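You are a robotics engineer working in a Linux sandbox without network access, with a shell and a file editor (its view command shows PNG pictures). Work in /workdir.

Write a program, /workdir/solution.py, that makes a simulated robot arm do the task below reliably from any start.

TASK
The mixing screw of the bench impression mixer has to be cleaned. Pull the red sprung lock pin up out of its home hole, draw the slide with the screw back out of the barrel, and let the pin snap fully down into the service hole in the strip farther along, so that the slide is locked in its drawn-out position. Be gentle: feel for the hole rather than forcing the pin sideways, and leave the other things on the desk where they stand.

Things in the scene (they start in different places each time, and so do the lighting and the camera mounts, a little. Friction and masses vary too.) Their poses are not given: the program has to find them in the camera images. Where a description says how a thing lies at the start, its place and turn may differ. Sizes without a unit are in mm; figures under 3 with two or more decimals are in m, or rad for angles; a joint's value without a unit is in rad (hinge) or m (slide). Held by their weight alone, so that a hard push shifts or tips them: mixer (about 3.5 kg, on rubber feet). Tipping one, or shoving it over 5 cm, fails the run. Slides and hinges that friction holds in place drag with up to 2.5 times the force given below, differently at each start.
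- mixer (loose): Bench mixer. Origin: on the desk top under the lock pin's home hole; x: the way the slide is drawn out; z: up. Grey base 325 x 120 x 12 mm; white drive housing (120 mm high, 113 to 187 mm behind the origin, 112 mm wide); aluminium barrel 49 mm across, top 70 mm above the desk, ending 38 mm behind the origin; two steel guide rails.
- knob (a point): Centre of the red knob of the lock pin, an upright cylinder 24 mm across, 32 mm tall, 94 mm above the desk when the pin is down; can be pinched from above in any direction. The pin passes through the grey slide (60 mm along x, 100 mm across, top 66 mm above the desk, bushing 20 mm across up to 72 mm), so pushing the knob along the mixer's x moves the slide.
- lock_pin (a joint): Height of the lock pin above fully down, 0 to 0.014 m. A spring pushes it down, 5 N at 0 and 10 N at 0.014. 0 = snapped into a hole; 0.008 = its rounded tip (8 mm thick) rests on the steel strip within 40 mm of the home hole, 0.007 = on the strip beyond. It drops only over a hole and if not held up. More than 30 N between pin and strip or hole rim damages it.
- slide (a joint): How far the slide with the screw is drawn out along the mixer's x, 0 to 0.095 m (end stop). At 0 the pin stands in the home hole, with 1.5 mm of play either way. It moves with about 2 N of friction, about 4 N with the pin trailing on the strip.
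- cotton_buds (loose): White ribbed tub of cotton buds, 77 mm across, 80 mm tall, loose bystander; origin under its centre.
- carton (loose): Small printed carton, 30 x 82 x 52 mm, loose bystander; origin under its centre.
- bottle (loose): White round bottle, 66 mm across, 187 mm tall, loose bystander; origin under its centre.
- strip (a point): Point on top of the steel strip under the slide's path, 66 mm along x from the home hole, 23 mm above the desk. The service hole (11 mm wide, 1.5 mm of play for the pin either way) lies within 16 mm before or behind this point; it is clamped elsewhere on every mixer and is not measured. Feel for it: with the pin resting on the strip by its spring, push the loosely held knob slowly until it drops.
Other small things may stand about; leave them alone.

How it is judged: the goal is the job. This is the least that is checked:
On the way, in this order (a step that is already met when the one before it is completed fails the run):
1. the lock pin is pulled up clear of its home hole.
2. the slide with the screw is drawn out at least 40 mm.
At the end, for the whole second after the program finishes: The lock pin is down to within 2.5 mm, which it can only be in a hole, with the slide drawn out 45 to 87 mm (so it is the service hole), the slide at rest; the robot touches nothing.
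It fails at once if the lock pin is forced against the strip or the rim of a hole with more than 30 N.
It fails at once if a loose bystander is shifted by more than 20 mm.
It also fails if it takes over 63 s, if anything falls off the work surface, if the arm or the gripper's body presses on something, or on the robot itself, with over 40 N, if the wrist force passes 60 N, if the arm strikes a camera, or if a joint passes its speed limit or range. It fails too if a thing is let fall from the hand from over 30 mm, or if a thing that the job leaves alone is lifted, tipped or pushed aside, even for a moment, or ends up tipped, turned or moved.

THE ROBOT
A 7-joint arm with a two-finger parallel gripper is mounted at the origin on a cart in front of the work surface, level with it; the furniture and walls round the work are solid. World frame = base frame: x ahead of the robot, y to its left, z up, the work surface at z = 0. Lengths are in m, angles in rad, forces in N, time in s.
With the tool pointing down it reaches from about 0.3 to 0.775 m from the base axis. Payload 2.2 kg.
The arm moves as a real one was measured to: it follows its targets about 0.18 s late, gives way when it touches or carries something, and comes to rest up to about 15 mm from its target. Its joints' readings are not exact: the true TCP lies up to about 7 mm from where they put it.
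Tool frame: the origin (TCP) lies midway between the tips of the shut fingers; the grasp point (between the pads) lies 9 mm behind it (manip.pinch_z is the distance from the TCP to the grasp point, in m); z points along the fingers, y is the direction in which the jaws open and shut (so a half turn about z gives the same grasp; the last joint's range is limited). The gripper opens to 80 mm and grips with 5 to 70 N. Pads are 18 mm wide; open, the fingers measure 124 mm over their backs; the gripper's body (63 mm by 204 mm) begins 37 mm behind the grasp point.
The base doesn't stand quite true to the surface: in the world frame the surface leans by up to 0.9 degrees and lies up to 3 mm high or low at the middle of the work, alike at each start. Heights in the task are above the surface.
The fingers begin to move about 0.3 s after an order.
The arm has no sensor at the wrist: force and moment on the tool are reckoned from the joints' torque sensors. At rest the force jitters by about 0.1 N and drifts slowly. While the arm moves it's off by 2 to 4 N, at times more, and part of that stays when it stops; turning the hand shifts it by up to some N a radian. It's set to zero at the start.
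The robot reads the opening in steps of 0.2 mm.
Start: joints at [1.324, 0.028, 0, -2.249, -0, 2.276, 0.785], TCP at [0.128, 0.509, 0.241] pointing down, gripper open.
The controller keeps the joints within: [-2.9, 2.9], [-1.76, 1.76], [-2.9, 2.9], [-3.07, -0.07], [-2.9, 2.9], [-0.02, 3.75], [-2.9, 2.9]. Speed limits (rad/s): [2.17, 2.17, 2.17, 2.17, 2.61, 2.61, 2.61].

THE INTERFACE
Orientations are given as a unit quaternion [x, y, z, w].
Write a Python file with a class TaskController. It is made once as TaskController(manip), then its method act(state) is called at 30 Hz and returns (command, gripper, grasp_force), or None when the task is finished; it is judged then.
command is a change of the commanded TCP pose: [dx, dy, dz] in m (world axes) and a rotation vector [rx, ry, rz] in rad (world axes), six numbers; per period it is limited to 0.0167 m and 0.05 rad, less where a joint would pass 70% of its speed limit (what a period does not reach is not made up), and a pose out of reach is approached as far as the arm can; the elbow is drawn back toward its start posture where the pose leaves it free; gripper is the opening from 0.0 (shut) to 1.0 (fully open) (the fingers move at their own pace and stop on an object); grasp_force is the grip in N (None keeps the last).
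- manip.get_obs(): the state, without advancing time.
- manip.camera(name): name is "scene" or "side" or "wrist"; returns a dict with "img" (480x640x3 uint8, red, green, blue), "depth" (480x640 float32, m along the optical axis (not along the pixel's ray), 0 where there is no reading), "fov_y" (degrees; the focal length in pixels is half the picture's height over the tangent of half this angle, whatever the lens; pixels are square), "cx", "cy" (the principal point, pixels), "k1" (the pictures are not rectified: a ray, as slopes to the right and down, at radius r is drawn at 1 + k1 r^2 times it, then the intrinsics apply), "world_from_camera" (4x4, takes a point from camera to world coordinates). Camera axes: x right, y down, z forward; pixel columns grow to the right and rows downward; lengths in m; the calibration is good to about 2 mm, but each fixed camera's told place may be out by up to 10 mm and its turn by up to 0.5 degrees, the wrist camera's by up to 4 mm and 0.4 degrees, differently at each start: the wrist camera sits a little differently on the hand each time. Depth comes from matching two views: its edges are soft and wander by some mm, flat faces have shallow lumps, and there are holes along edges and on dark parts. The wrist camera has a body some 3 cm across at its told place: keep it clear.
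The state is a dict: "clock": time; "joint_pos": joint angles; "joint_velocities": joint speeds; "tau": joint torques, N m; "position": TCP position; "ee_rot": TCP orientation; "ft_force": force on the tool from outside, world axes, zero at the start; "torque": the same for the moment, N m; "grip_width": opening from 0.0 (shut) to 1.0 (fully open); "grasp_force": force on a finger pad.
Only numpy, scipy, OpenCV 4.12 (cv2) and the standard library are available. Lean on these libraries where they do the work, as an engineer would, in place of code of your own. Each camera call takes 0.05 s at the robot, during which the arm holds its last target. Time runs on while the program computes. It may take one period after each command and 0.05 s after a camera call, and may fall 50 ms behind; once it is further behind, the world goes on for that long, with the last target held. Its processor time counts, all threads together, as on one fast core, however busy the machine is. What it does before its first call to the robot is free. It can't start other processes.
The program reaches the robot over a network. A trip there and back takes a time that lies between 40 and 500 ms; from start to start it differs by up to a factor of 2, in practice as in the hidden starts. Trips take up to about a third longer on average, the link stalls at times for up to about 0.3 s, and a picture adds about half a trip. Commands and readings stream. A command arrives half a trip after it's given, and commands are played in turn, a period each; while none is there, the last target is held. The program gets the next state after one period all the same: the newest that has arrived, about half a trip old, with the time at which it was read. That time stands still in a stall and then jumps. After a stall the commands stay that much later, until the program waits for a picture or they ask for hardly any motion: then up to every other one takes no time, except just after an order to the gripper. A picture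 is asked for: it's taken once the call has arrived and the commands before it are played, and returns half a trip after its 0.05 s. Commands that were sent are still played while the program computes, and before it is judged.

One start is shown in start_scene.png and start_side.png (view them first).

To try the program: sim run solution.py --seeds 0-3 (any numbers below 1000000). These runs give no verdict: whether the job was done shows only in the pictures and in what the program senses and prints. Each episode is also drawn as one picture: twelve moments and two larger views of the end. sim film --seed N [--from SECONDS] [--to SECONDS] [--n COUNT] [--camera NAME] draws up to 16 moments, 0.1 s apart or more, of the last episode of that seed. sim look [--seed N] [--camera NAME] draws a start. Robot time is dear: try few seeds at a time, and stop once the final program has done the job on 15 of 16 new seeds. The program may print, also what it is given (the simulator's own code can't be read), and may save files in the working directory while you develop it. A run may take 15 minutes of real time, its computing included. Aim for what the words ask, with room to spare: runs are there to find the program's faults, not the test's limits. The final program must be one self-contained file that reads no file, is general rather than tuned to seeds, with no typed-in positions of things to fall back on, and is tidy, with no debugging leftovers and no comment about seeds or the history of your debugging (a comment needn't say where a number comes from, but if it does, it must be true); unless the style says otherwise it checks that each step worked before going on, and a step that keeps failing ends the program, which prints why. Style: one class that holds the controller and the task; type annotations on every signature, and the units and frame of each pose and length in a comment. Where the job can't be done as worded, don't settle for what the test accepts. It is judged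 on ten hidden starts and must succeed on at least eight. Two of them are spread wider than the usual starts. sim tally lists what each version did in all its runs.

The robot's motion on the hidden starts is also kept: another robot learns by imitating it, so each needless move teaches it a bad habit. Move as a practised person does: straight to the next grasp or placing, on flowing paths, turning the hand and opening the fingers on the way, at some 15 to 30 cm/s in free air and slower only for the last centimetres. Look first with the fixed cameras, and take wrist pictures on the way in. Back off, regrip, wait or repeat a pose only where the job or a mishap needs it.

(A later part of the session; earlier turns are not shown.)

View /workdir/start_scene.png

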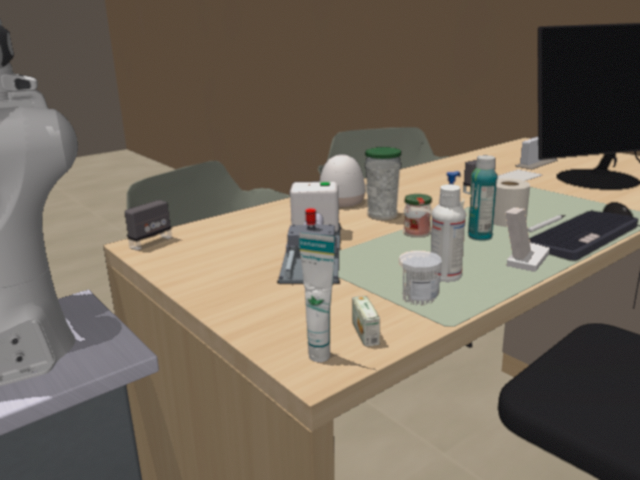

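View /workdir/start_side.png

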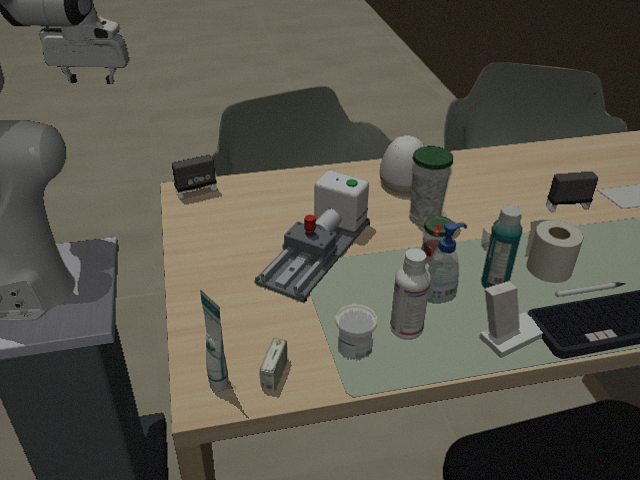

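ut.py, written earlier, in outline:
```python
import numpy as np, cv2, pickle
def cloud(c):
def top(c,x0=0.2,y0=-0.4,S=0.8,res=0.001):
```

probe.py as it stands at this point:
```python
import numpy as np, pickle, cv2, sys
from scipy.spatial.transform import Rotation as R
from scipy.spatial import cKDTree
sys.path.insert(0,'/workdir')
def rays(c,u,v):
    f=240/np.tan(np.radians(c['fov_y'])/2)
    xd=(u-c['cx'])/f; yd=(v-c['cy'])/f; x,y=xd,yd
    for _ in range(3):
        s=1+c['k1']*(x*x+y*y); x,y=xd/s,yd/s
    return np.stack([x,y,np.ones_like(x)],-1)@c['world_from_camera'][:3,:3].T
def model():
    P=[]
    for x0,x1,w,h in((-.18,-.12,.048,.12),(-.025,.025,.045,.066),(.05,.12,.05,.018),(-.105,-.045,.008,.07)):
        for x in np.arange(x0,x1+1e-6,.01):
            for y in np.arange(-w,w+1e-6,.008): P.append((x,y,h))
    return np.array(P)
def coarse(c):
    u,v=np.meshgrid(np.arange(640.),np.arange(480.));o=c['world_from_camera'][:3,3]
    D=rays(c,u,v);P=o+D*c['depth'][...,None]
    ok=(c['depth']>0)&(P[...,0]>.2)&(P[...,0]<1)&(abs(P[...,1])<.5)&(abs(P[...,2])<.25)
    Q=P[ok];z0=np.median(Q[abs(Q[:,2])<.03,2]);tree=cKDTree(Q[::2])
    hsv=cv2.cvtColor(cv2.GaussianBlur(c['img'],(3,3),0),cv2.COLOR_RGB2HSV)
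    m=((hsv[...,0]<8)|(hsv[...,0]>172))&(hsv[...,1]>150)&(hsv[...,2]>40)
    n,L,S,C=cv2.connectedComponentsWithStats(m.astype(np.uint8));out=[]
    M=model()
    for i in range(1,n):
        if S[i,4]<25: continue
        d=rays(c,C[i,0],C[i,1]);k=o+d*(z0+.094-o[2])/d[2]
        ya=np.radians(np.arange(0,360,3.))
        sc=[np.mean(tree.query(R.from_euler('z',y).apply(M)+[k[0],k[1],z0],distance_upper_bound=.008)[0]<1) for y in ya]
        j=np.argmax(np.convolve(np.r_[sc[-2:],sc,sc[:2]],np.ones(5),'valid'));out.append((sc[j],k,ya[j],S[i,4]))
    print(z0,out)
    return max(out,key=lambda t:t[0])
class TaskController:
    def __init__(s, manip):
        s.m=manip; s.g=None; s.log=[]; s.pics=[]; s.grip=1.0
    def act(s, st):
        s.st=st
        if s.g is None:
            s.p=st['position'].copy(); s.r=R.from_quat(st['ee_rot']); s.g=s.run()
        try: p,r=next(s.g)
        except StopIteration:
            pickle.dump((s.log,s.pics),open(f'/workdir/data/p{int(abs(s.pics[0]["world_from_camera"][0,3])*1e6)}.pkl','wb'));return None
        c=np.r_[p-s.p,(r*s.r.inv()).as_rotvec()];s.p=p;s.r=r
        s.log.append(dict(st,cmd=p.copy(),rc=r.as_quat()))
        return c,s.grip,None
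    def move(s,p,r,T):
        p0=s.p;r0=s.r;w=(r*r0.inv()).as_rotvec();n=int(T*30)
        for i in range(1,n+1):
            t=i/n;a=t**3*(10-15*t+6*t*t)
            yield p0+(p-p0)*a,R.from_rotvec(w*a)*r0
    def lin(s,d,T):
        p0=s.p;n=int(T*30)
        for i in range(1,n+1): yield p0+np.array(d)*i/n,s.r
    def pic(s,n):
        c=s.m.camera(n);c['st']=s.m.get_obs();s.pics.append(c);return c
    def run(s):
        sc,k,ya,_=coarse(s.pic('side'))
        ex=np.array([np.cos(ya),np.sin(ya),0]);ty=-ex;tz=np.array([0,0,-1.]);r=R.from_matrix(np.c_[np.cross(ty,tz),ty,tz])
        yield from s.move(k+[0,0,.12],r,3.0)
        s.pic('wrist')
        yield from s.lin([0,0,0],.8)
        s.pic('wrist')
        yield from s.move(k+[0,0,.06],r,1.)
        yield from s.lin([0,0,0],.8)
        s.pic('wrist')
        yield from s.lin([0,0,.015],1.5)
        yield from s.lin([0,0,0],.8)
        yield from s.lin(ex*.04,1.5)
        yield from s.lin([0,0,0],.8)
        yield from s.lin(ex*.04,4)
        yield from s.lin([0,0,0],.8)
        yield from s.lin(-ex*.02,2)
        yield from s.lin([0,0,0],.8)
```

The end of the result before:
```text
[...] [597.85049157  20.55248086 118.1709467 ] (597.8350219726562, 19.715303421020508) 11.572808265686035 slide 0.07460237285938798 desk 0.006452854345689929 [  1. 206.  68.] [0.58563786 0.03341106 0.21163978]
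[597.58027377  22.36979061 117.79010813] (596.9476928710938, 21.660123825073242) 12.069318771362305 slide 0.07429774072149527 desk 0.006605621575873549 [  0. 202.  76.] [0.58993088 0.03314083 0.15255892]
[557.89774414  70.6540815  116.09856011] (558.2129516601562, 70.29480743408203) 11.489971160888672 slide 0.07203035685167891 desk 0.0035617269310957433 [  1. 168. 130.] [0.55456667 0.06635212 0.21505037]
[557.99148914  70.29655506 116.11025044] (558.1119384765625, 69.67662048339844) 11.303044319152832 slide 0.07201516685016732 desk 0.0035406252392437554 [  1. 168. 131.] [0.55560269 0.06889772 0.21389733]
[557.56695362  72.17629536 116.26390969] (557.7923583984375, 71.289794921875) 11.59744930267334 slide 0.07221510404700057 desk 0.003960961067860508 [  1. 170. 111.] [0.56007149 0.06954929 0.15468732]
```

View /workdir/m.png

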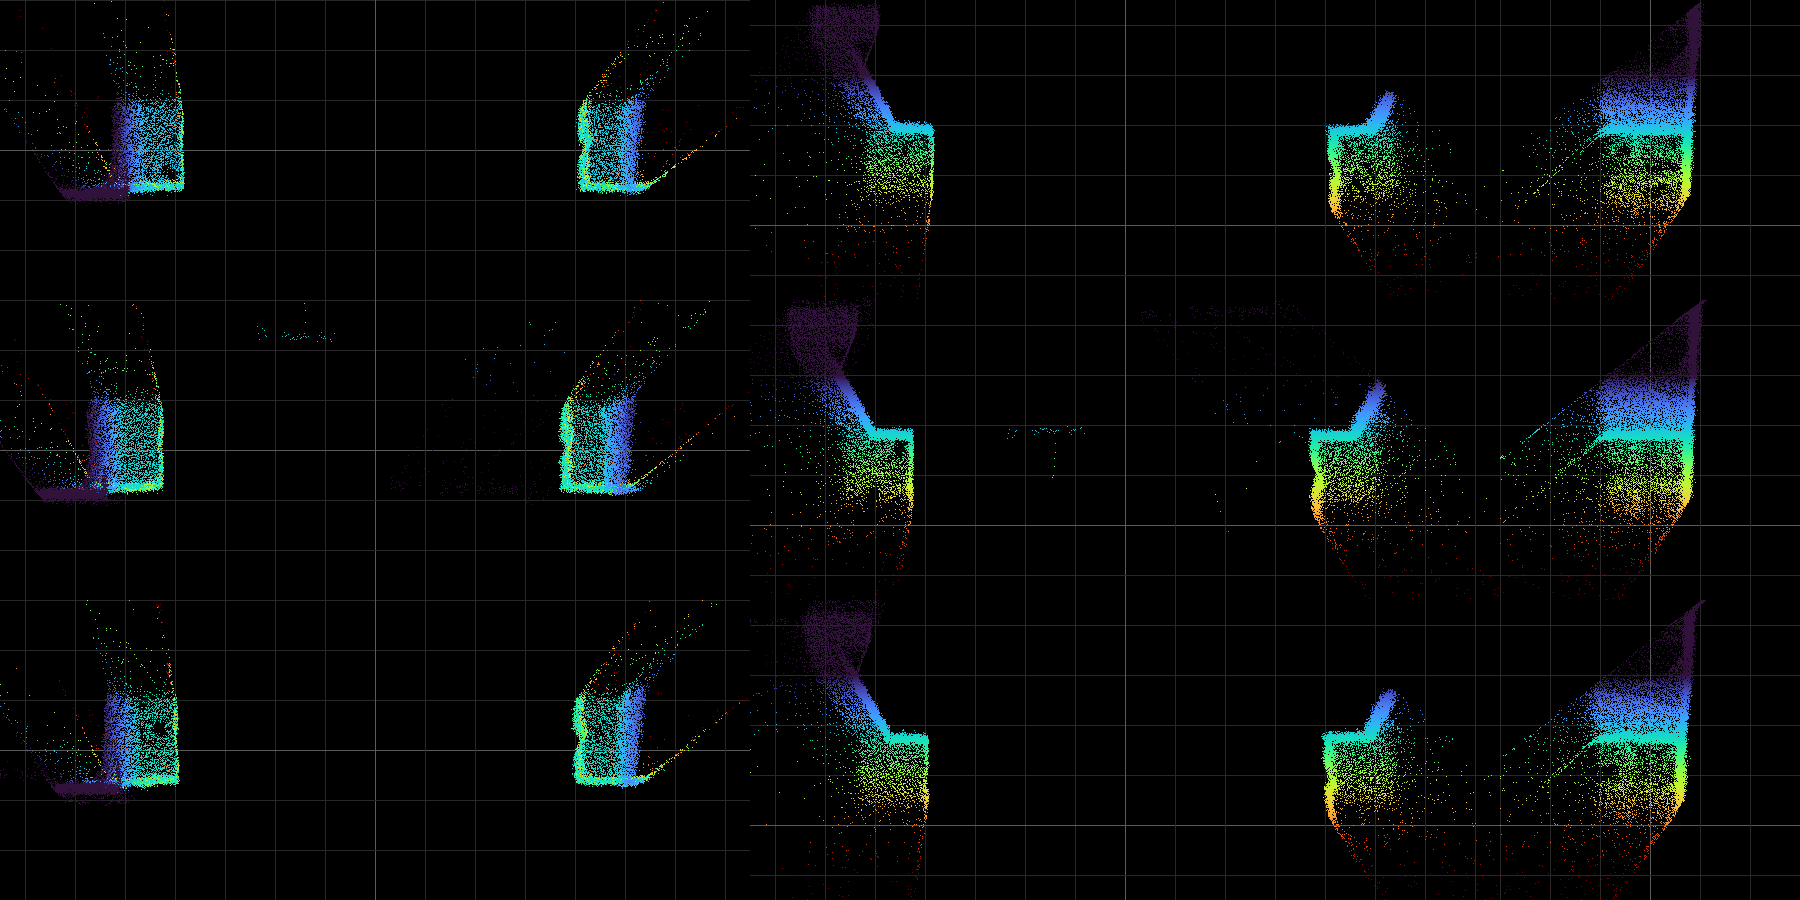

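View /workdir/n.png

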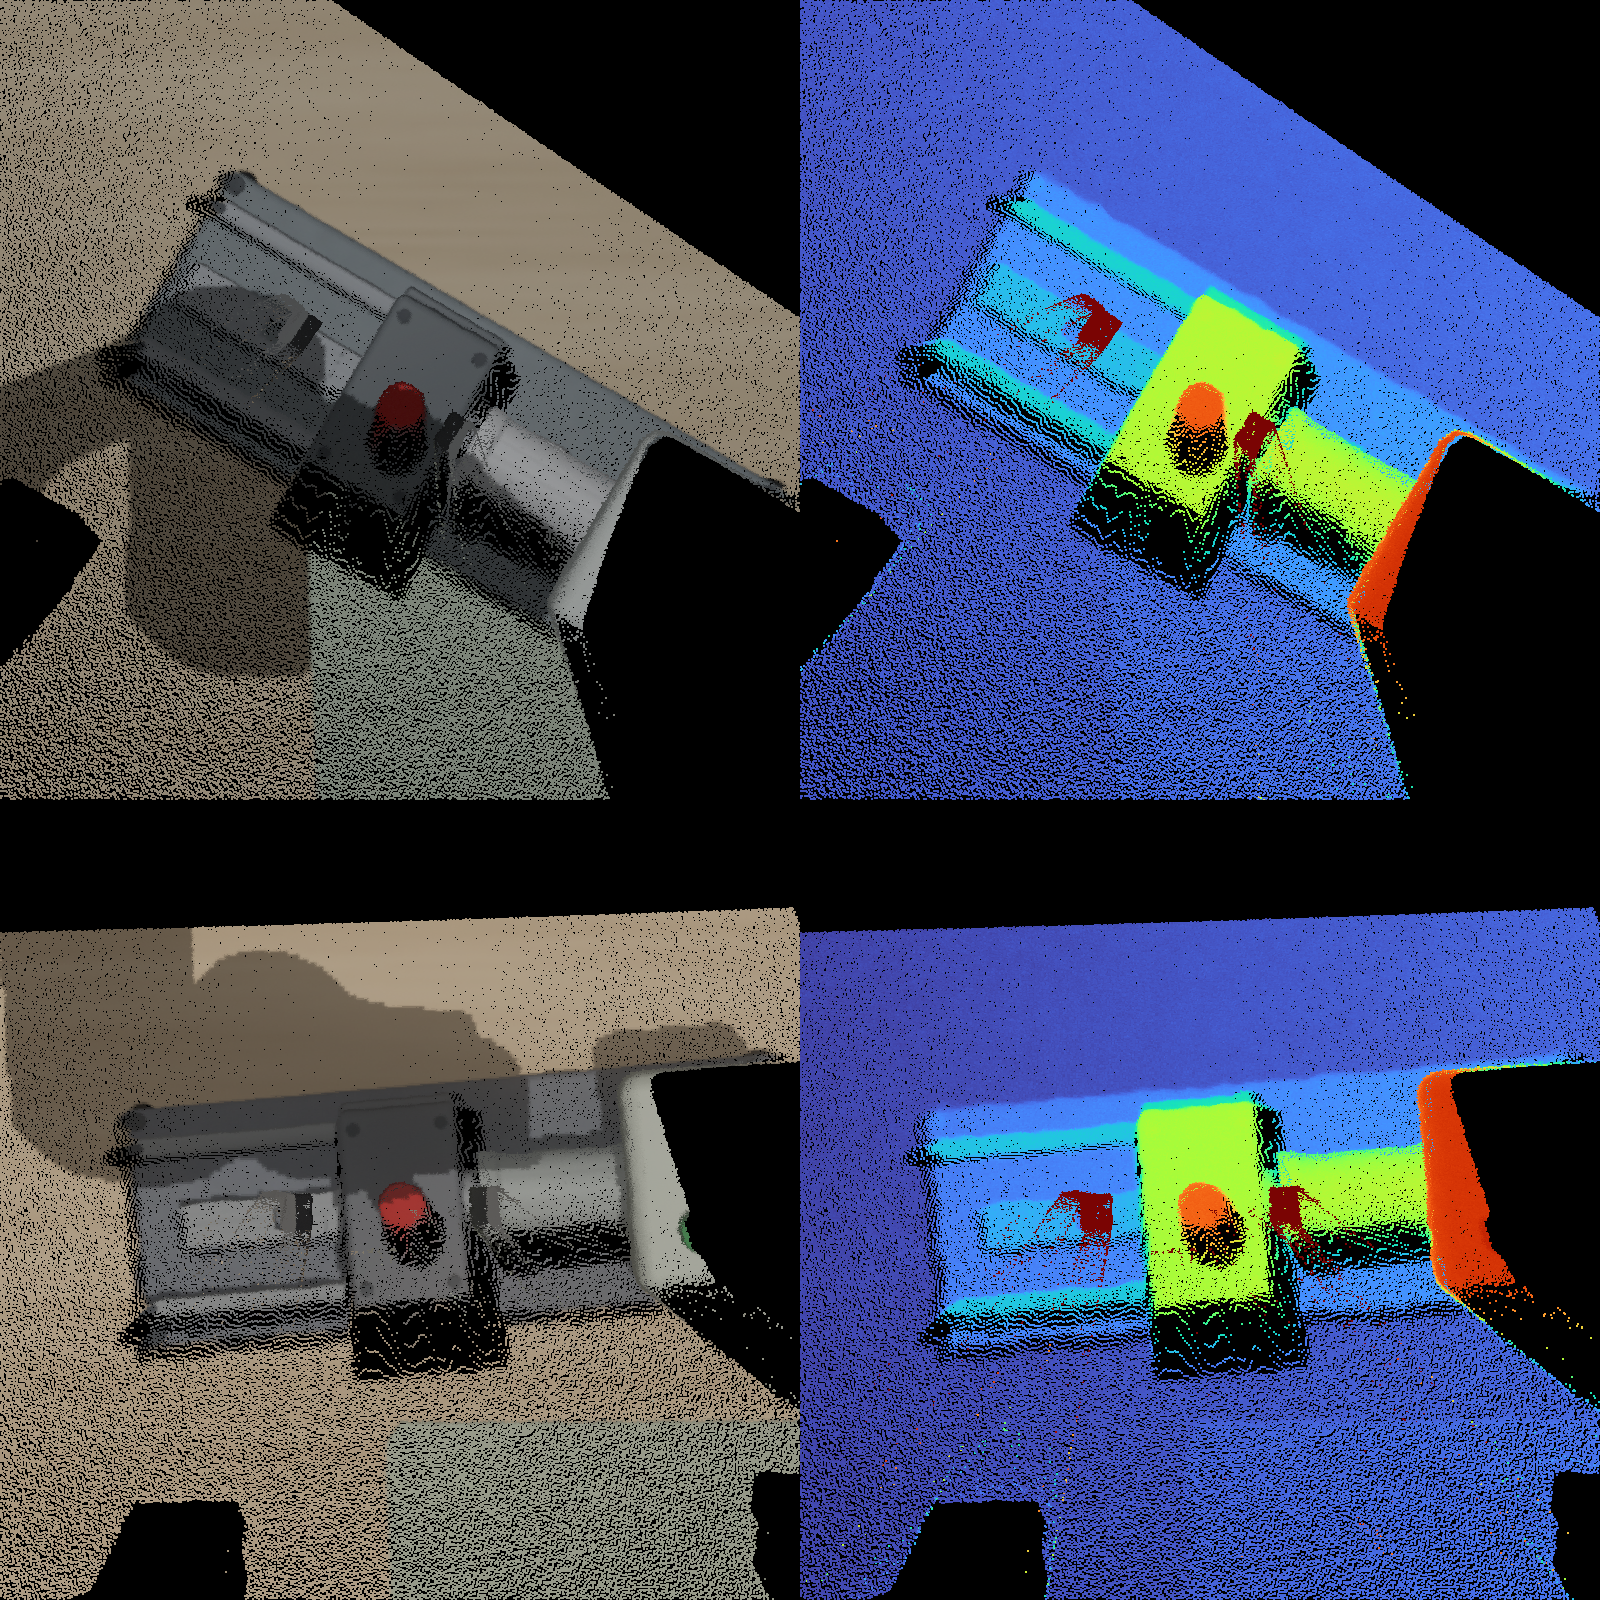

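```bash
cd /workdir; cat > a2.py <<'E'
from ut import *
import glob
from scipy.spatial.transform import Rotation as R
from scipy import ndimage, stats, optimize
for f in sorted(glob.glob('data/g*')):
    d=pickle.load(open(f,'rb'));c=d['wrist'];st=d['st']
    P=(cloud(c)[c['depth']>0]-st['position'])@R.from_quat(st['ee_rot']).as_matrix()*1e3
    h=40
    o=[]
    for s in(-1,1):
        Q=P[(abs(P[:,0])<15)&(P[:,2]>-25)&(P[:,2]<3)&(s*P[:,1]>h-6)&(s*P[:,1]<h+8)]
        o.append((np.percentile(Q[:,0],97),s*np.percentile(s*Q[:,1],3),np.percentile(Q[:,2],10),len(Q)))
    print(np.round(o,1).tolist())
for f in ('p319935','p337478'):
  log,pics=pickle.load(open(f'data/{f}.pkl','rb'))
  for c in pics[1:]:
    P=cloud(c);hsv=cv2.cvtColor(c['img'],cv2.COLOR_RGB2HSV)
    m=((hsv[...,0]<8)|(hsv[...,0]>172))&(hsv[...,1]>130)&(c['depth']>0)
    m[330 if c is not pics[3] else 360:]=0
    K=P[m];zt=np.percentile(K[:,2],70);T=K[abs(K[:,2]-zt)<.002];k=T.mean(0)
    Q=P[c['depth']>0]-k+[0,0,.11];dd=np.linalg.norm(Q[:,:2],axis=1)
    M=R.from_quat(log[-1]['rc']).as_matrix();y0=np.arctan2(-M[1,1],-M[0,1])
    Q=R.from_euler('z',-y0).apply(Q)
    S=Q[(abs(Q[:,2]-.066)<.003)&(abs(Q[:,0])<.035)&(abs(Q[:,1])<.06)]
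    A=np.c_[S[:,:2],np.ones(len(S))];pl=np.linalg.lstsq(A,S[:,2],rcond=None)[0]
    rect=cv2.minAreaRect((S[:,:2]*1e3).astype(np.float32))
    F=Q[(Q[:,0]>.04)&(Q[:,0]<.115)&(abs(Q[:,1])<.075)&(Q[:,2]<.045)]
    ys=np.radians(np.arange(-12,12,.25));v=[]
    for y in ys:
        b=np.round((F[:,1]*np.cos(y)-F[:,0]*np.sin(y))/.001).astype(int)+150
        mu=np.bincount(b,F[:,2])/np.maximum(np.bincount(b),1);v.append(np.mean((F[:,2]-mu[b])**2))
    print(np.round(np.r_[rect[0],rect[1],rect[2]],1),'prism',np.degrees(ys[np.argmin(v)]),np.sqrt(min(v)),np.sqrt(max(v)),np.degrees(pl[:2]),pl[2])
  y=ys[np.argmin(v)];b=np.round((F[:,1]*np.cos(y)-F[:,0]*np.sin(y))/.003).astype(int)
  print([(int(i*3),round(float(np.median(F[b==i,2]))*1e3)) for i in np.unique(b)])
E
python3 a2.py
```

```text
[[8.0, -38.5, -21.2, 3777.0], [7.9, 41.0, -19.1, 3882.0]]
[[7.8, -42.5, -18.5, 2294.0], [8.1, 37.5, -20.3, 6475.0]]
[[6.9, -39.5, -17.9, 3058.0], [6.6, 40.1, -17.8, 4111.0]]
[-1.   0.4 59.  98.6  2.9] prism 3.25 0.0019885970527911104 0.005443749600625765 [-0.74888073 -0.24982732] 0.06643624870758692
[-1.5  0.1 59.4 98.2  3.1] prism 3.5 0.0018587401704279972 0.005482660292739609 [-0.78919982 -0.25982326] 0.06634776730887262
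[-1.8  1.2 59.2 99.7  3.4] prism 3.0000000000000004 0.0021049759910621866 0.00559172155690573 [-0.75482586 -0.27859315] 0.06639788070263698
[(-81, -1), (-78, 0), (-75, 0), (-72, 0), (-69, 0), (-66, 0), (-63, 0), (-60, 1), (-57, 11), (-54, 12), (-51, 12), (-48, 12), (-45, 15), (-42, 28), (-39, 29), (-36, 28), (-33, 23), (-30, 13), (-27, 12), (-24, 12), (-21, 12), (-18, 12), (-15, 12), (-12, 12), (-9, 21), (-6, 23), (-3, 23), (0, 22), (3, 22), (6, 22), (9, 22), (12, 21), (15, 15), (18, 12), (21, 11), (24, 11), (27, 11), (30, 11), (33, 11), (36, 21), (39, 28), (42, 28), (45, 26), (48, 22), (51, 18), (54, 14), (57, 11), (60, 8), (63, 4), (66, 1), (69, -1), (72, -1)]
[-2.2  0.6 61.  99.4  1.3] prism 2.5 0.0020729953342092204 0.005339199401734963 [-1.07621816  0.35364299] 0.06590932218262267
[-1.7  0.6 59.  99.1  1.5] prism 2.0 0.0020195477571539285 0.005338902815808781 [-1.10064391  0.35742226] 0.06588368540016501
[ -1.3   1.4  59.6 100.    1.7] prism 2.5 0.0020994520424551517 0.005461671804700203 [-1.04983166  0.32009266] 0.06595113509094289
[(-81, -4), (-78, -3), (-75, -3), (-72, -3), (-69, -3), (-66, -2), (-63, -2), (-60, -1), (-57, 9), (-54, 10), (-51, 10), (-48, 10), (-45, 11), (-42, 26), (-39, 27), (-36, 27), (-33, 20), (-30, 11), (-27, 10), (-24, 10), (-21, 10), (-18, 10), (-15, 10), (-12, 10), (-9, 19), (-6, 21), (-3, 21), (0, 21), (3, 21), (6, 21), (9, 21), (12, 20), (15, 15), (18, 11), (21, 10), (24, 10), (27, 10), (30, 10), (33, 10), (36, 18), (39, 27), (42, 27), (45, 26), (48, 23), (51, 19), (54, 14), (57, 11), (60, 8), (63, 5), (66, 0), (69, -2), (72, -2)]
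```

```bash
cd /workdir; cat > solution.py <<'E'
"""Unlock the slide of the bench mixer, draw it out and lock it in the service hole.

Lengths are in m, angles in rad, forces in N and times in s. "World" is the robot's base frame.
The "mixer frame" has its origin on the desk under the home hole, x along the draw and z up.
"""
from collections import deque
from typing import Any, Generator, Optional

import cv2
import numpy as np
from scipy.spatial import cKDTree
from scipy.spatial.transform import Rotation

Motion = Generator[None, None, None]  # yields once per control period
Picture = dict[str, Any]


class TaskController:
    """Pinches the knob, lifts it, draws the slide and feels for the hole with open fingers."""

    PERIOD = 1 / 30  # s
    ARM_LAG = 0.18  # s
    FULL_OPENING = 0.080  # m

    # The mixer (m, mixer frame).
    KNOB_WIDTH = 0.024
    KNOB_CENTRE = 0.094
    KNOB_TOP = 0.110
    SLIDE_TOP = 0.066
    # Top faces of housing, barrel, slide and rail bed: x from, x to, half width, height.
    TOP_FACES = ((-0.180, -0.120, 0.048, 0.120), (-0.105, -0.045, 0.008, 0.070),
                 (-0.025, 0.025, 0.045, 0.066), (0.050, 0.120, 0.050, 0.018))

    HOVER = 0.175
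    GRASP_HEIGHT = 0.088
    APPROACH_OPENING = 0.050
    LOOSE_OPENING = 0.029
    GRIP_FORCE = 25.0

    def __init__(self, manip: Any) -> None:
        self.manip = manip
        self.state = manip.get_obs()
        self.target = np.array(self.state["position"])  # commanded TCP (m, world)
        self.attitude = Rotation.from_quat(self.state["ee_rot"])  # commanded tool turn (world)
        self.opening = self.FULL_OPENING  # commanded gap between the pads (m)
        self.sent = deque([self.target.copy()] * 60, maxlen=60)  # latest targets (m, world)
        self.delay = 15  # periods from a command to the reading of its effect
        self.origin = np.zeros(3)  # mixer frame's origin (m, world)
        self.axes = np.eye(3)  # mixer frame's axes as columns (world)
        self.script = self.run()

    def act(self, state: dict[str, Any]) -> Optional[tuple[np.ndarray, float, float]]:
        self.state = state
        target, attitude = self.target.copy(), self.attitude
        try:
            next(self.script)
        except StopIteration:
            return None
        self.sent.append(self.target.copy())
        command = np.r_[self.target - target, (self.attitude * attitude.inv()).as_rotvec()]
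        return command, self.opening / self.FULL_OPENING, self.GRIP_FORCE

    # ---- motion

    def tcp(self) -> np.ndarray:
        """Measured TCP (m, mixer frame)."""
        return (self.state["position"] - self.origin) @ self.axes

    def force(self) -> np.ndarray:
        """Measured force on the tool (N, mixer frame)."""
        return self.state["ft_force"] @ self.axes

    def expected_tcp(self) -> np.ndarray:
        """Measured TCP plus the commands that do not show in it yet (m, mixer frame)."""
        return self.tcp() + (self.target - self.sent[-self.delay]) @ self.axes

    def shift(self, step: np.ndarray) -> None:
        """Moves the target by step (m, mixer frame)."""
        self.target = self.target + self.axes @ step

    def hand_attitude(self) -> Rotation:
        """Tool pointing down with its jaws along the mixer's x, by the shorter turn (world)."""
        jaws, down = self.axes[:, 0], -self.axes[:, 2]
        if jaws @ self.attitude.apply([0, 1, 0]) < 0:
            jaws = -jaws
        return Rotation.from_matrix(np.column_stack([np.cross(jaws, down), jaws, down]))

    def sweep(self, via: np.ndarray, goal: np.ndarray, attitude: Rotation, speed: float) -> Motion:
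        """Curves toward via and on to goal (m, world), cruising at speed (m/s) and turning."""
        u = np.linspace(0, 1, 100)[:, None]
        path = (1 - u) ** 2 * self.target + 2 * u * (1 - u) * via + u ** 2 * goal
        arc = np.r_[0, np.cumsum(np.linalg.norm(np.diff(path, axis=0), axis=1))]
        start, turn = self.attitude, (attitude * self.attitude.inv()).as_rotvec()
        cruise = max(arc[-1] / speed, np.linalg.norm(turn) / 0.8, 0.2)  # s
        pace = np.convolve(np.ones(round(cruise / self.PERIOD)), np.hanning(15)[1:-1])
        for share in np.cumsum(pace) / pace.sum():
            self.target = np.array([np.interp(share * arc[-1], arc, p) for p in path.T])
            self.attitude = Rotation.from_rotvec(share * turn) * start
            yield

    # ---- vision

    def picture(self, camera: str) -> Picture:
        """Takes a picture; adds each pixel's ray and point (m, world) and the mask of red."""
        picture = dict(self.manip.camera(camera))
        self.state = self.manip.get_obs()
        self.sent.extend([self.target.copy()] * 8)
        return self.develop(picture)

    @staticmethod
    def develop(picture: Picture) -> Picture:
        depth, pose = picture["depth"], picture["world_from_camera"]
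        focal = depth.shape[0] / 2 / np.tan(np.radians(picture["fov_y"]) / 2)
        rows, cols = np.indices(depth.shape, dtype=np.float32)
        x, y = (cols - picture["cx"]) / focal, (rows - picture["cy"]) / focal
        stretch = 1 + picture["k1"] * (x * x + y * y)
        rays = np.dstack([x / stretch, y / stretch, np.ones_like(x)]) @ pose[:3, :3].T
        points = pose[:3, 3] + rays * np.where(depth > 0, depth, np.nan)[..., None]
        hsv = cv2.cvtColor(cv2.blur(picture["img"], (3, 3)), cv2.COLOR_RGB2HSV)
        hue, saturation, value = cv2.split(hsv)
        red = ((hue < 9) | (hue > 170)) & (saturation > 130) & (value > 20)
        return dict(picture, rays=rays, points=points, red=red)

    def find_mixer(self, picture: Picture) -> Optional[tuple[np.ndarray, float]]:
        """The mixer's origin (m, world) and yaw (rad) from a fixed camera, roughly."""
        eye = picture["world_from_camera"][:3, 3]
        points = picture["points"].reshape(-1, 3)[::2]
        points = points[(np.hypot(points[:, 0], points[:, 1]) < 1.0) & (abs(points[:, 2]) < 0.15)]
        desk = np.median(points[abs(points[:, 2]) < 0.03, 2])
        tree = cKDTree(points[points[:, 2] > desk + 0.006])
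        model = np.array([(x, y, z) for x0, x1, half, z in self.TOP_FACES
                          for x in np.arange(x0, x1 + 0.001, 0.01)
                          for y in np.arange(-half, half + 0.001, 0.016)])
        yaws = np.radians(np.arange(0, 360, 3))
        turned = model @ Rotation.from_euler("z", -yaws).as_matrix()
        _, _, stats, centres = cv2.connectedComponentsWithStats(picture["red"].astype(np.uint8))
        best, best_score = None, 0.45
        for area, (col, row) in zip(stats[1:, cv2.CC_STAT_AREA], centres[1:]):
            ray = picture["rays"][round(row), round(col)]
            origin = eye + ray * (desk + self.KNOB_CENTRE - eye[2]) / ray[2]
            origin[2] = desk
            if area < 20 or not 0.25 < np.hypot(*origin[:2]) < 0.85:
                continue
            gaps, _ = tree.query(turned + origin, distance_upper_bound=0.010)
            scores = uniform_filter1d(np.isfinite(gaps).mean(axis=1), 5, mode="wrap")
            if scores.max() > best_score:
                best, best_score = (origin, yaws[scores.argmax()]), scores.max()
        return best

    def find_knob(self, picture: Picture, near: np.ndarray) -> tuple[np.ndarray, float]:
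        """The middle of the knob's top (m, world) and the pin's height (m), by the wrist camera."""
        points = picture["points"]
        knob = points[picture["red"] & (np.linalg.norm(points - near, axis=2) < 0.05)]
        if len(knob) < 200:
            raise RuntimeError("the wrist camera does not see the knob")
        top = knob[abs(knob[:, 2] - np.percentile(knob[:, 2], 80)) < 0.0015]
        centre = np.r_[top[:, :2].mean(axis=0), np.median(top[:, 2])]
        local = (points.reshape(-1, 3) - centre) @ self.axes
        slide = local[(abs(local[:, 0]) < 0.022) & (abs(local[:, 1]) < 0.042)
                      & (np.hypot(local[:, 0], local[:, 1]) > 0.018)
                      & (local[:, 2] < -0.038) & (local[:, 2] > -0.064)]
        if len(slide) < 200:
            raise RuntimeError("the wrist camera does not see the slide")
        return centre, -np.median(slide[:, 2]) - (self.KNOB_TOP - self.SLIDE_TOP)

    def rail_yaw(self, picture: Picture) -> float:
        """Yaw of the rails (rad, mixer frame): along it the rail bed keeps its cross-section."""
        local = (picture["points"][::2, ::2].reshape(-1, 3) - self.origin) @ self.axes
        x, y, z = local[(abs(local[:, 0] - 0.078) < 0.037) & (abs(local[:, 1]) < 0.075)
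                        & (local[:, 2] < 0.045)].T
        if len(z) < 500:
            raise RuntimeError("the wrist camera does not see the rails")

        def scatter(yaw: float) -> float:
            _, lane = np.unique(np.round((y * np.cos(yaw) - x * np.sin(yaw)) / 0.001),
                                return_inverse=True)
            return np.var(z - (np.bincount(lane, z) / np.bincount(lane))[lane])

        return min(np.radians(np.arange(-20, 20.1, 0.5)), key=scatter)

    def camera_offset(self, picture: Picture) -> np.ndarray:
        """How far the wrist camera misplaces the pads across the tool axis (m, world)."""
        tool = Rotation.from_quat(self.state["ee_rot"]).as_matrix()
        x, y, z = ((picture["points"].reshape(-1, 3) - self.state["position"]) @ tool).T
        half = self.state["grip_width"] * self.FULL_OPENING / 2
        pads = (abs(x) < 0.015) & (abs(z + 0.011) < 0.014) & (abs(abs(y) - half) < 0.008)
        left, right = pads & (y < 0), pads & (y > 0)
        if min(left.sum(), right.sum()) < 200:
            return np.zeros(3)
        return tool @ [np.percentile(x[pads], 97) - 0.009,
                       (np.percentile(y[left], 97) + np.percentile(y[right], 3)) / 2, 0]

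    # ---- task

    def world(self, point: np.ndarray) -> np.ndarray:
        return self.origin + self.axes @ point

    def run(self) -> Motion:
        t0 = self.state["clock"]
        pic = self.picture("side")
        print("trip", self.state["clock"] - t0)
        self.origin, yaw = self.find_mixer(pic)
        self.axes = Rotation.from_euler("z", yaw).as_matrix()
        self.opening = self.APPROACH_OPENING
        yield from self.sweep(np.r_[self.origin[:2], self.target[2]], self.world([0, 0, self.HOVER]), self.hand_attitude(), 0.28)
        pic = self.picture("wrist")
        top, h = self.find_knob(pic, self.world([0, 0, self.KNOB_TOP]))
        self.origin = top - [0, 0, self.KNOB_TOP]
        dy = self.rail_yaw(pic)
        self.axes = Rotation.from_euler("z", yaw + dy).as_matrix()
        off = self.camera_offset(pic)
        self.origin = self.origin - off
        print(top, h, np.degrees(dy), off)
        goal = np.array([0, 0, self.GRASP_HEIGHT])
        yield from self.sweep(self.world([0, 0, 0.14]), self.world(goal), self.hand_attitude(), 0.12)
        for _ in range(40):
            self.shift((goal - self.expected_tcp()) * 0.12)
            yield
        print("at", self.tcp(), self.force())
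        self.opening = 0.0
        for _ in range(36):
            yield
        print("grip", self.tcp(), self.force(), self.state["grip_width"] * 80, self.state["grasp_force"])
        def look():
            top, h = self.find_knob(self.picture("wrist"), self.world(self.tcp() + [0, 0, 0.02]))
            print("  look", np.round((top - off - self.origin) @ self.axes * 1e3, 1), round(h * 1e3, 1), np.round(self.tcp() * 1e3, 1), self.force().round(1))
        look()
        z0 = self.tcp()[2]
        for _ in range(150):
            if self.tcp()[2] - z0 > 0.009: break
            self.shift(np.array([0, 0, 0.010]) / 30)
            yield
        for _ in range(20): yield
        look()
        for _ in range(150):
            if self.tcp()[0] > 0.030: break
            self.shift(np.array([0.02, 0, 0]) / 30)
            yield
        for _ in range(20): yield
        look()
        for _ in range(30):
            self.shift(np.array([0, 0, -0.012]) / 30)
            yield
        self.opening = self.LOOSE_OPENING
        for _ in range(30): yield
        look()
        for _ in range(300):
            if self.force()[0] < -14 or self.tcp()[0] > 0.09: break
            self.shift(np.array([0.008, 0, 0]) / 30)
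            yield
        look()
        self.opening = 0.05
        for _ in range(30): yield
        look()
        yield from self.sweep(self.target, self.target + [0, 0, 0.07], self.attitude, 0.15)
E
sed -i 's/^from scipy.spatial import cKDTree/from scipy.ndimage import uniform_filter1d\n&/' solution.py
cat > mk.sh <<'E'
# builds dbg.py = solution.py + logging subclass
cp solution.py dbg.py; cat >> dbg.py <<'F'

import pickle
_Base = TaskController
class TaskController(_Base):
    def __init__(s, m):
        s.log=[]; s.pics=[]; super().__init__(m)
    def picture(s, c):
        p=super().picture(c)
        s.pics.append(dict({k:v for k,v in p.items() if k not in('rays','points','red')},st=s.state,name=c,tick=len(s.log)))
        return p
    def act(s, st):
        r=None
        try:
            r=super().act(st)
        finally:
            s.log.append(dict(st,cmd=s.target.copy(),rc=s.attitude.as_quat(),op=s.opening))
            if r is None:
                n=f'r{int(abs(s.pics[0]["world_from_camera"][0,3])*1e6)}';print(n)
                pickle.dump((s.log,s.pics,s.origin,s.axes),open(f'/workdir/data/{n}.pkl','wb'))
        return r
F
E
cat > pl.py <<'E'
from ut import *
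import sys
from scipy.spatial.transform import Rotation as R
B=[];A=[]
for f in sys.argv[1:]:
  log,pics,o,M=pickle.load(open(f'data/{f}.pkl','rb'))
  g=lambda k:np.array([l[k] for l in log]);t=np.arange(len(log))/30
  c=(g('cmd')-o)@M*1e3;p=(g('position')-o)@M*1e3
  s=slice([q['tick'] for q in pics if q['name']=='wrist'][0]+1,None)
  B.append(plot([(f+' x cmd/pos, op, width',np.c_[c[:,0],p[:,0],g('op')*1e3,g('grip_width')*80][s]),('z cmd/pos  y cmd/pos',np.clip(np.c_[c[:,2]-88,p[:,2]-88,c[:,1],p[:,1]][s],-15,32)),('F',(g('ft_force')@M)[s])],t[s],H=260 if len(sys.argv)<4 else 170))
  A+=[cv2.resize(q['img'][...,::-1],(400,300)) for q in pics[1:]]
cv2.imwrite('n.png',np.vstack(B))
A+=[A[0]*0]*(-len(A)%4);cv2.imwrite('m.png',np.vstack([np.hstack(A[i:i+4]) for i in range(0,len(A),4)]))
E
sh mk.sh; sim run dbg.py --seeds 0-1
```

```text
seed 0: ran (32.93 s, 0.13 s of it while the program computed)
  peaks (forces smoothed over 0.04 s; joint_speed as a share of its limit): {'wrist_N': 12.13, 'joint_speed': 0.27}
  printed:
    trip 0.3083
    [0.59758351 0.02159501 0.11824585] -0.0003809154814893717 3.5 [0. 0. 0.]
    at [-0.00038691 -0.00208924  0.08784908] [-2.02705741 -0.82013459 -1.72407143]
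    grip [-0.0006778  -0.0003886   0.08623367] [ 2.86845141 -0.06533697  2.99572263] 23.278509316770183 24.905325095169246
      look [ -1.7  -1.6 109.1] -0.6 [-0.7 -0.4 86.2] [ 2.1 -1.3  2.8]
      look [ -1.9  -1.5 121.4] 11.2 [-0.8 -0.2 98.5] [ -1.2  -1.2 -12.7]
      look [ 40.4  -2.5 123.2] 13.3 [ 41.6  -1.3 100.4] [ -2.7  -0.5 -12. ]
      look [ 42.9  -2.5 115.4] 5.7 [ 41.7  -4.8 107.7] [-0.8  0.  -2.5]
      look [ 89.5  -3.1 108.9] -0.7 [ 95.1  -4.9 105.7] [-11.1  -2.5  -5.1]
      look [ 91.4  -3.3 109. ] -0.6 [105.7  -4.9 105.9] [-6.2 -2.3 -3.1]
    r319935
seed 1: ran (26.57 s, 0.18 s of it while the program computed)
  peaks (forces smoothed over 0.04 s; joint_speed as a share of its limit): {'wrist_N': 13.84, 'joint_speed': 0.31}
  printed:
    trip 0.2167
    [0.55772892 0.07149798 0.11633548] 0.00018160585475290175 2.0 [0. 0. 0.]
    at [ 0.0003457  -0.0008912   0.08769814] [-0.58832101 -2.29828699  1.50009879]
    grip [-0.00104937  0.00019026  0.08726665] [-1.45638059 -3.73887132  1.57454245] 23.278509316770183 24.76997775491327
      look [  1.7  -2.5 110.1] 0.0 [-1.1  0.2 87.3] [-2.  -3.4  1.5]
      look [  1.6  -2.3 121.5] 11.2 [-1.1  0.3 98.7] [ -4.9  -1.9 -10.9]
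      look [ 42.1  -2.7 123.8] 14.1 [ 3.95e+01 -1.00e-01  1.01e+02] [ -6.4  -3.4 -12.7]
      look [ 45.1  -2.5 115.8] 6.4 [ 41.5  -0.2 104.8] [-0.8 -2.4  0.4]
      look [ 63.   -2.9 109.2] 0.0 [ 63.7  -0.5 102.9] [-15.4  -2.1  -5.4]
      look [ 63.2  -3.1 109.4] 0.0 [ 73.7  -0.5 102.9] [-9.3 -2.7 -3.7]
    r337478
seed 0 drawn, picture: /workdir/pics/film_7_0.png
seed 1 drawn, picture: /workdir/pics/film_7_1.png
2 run
```

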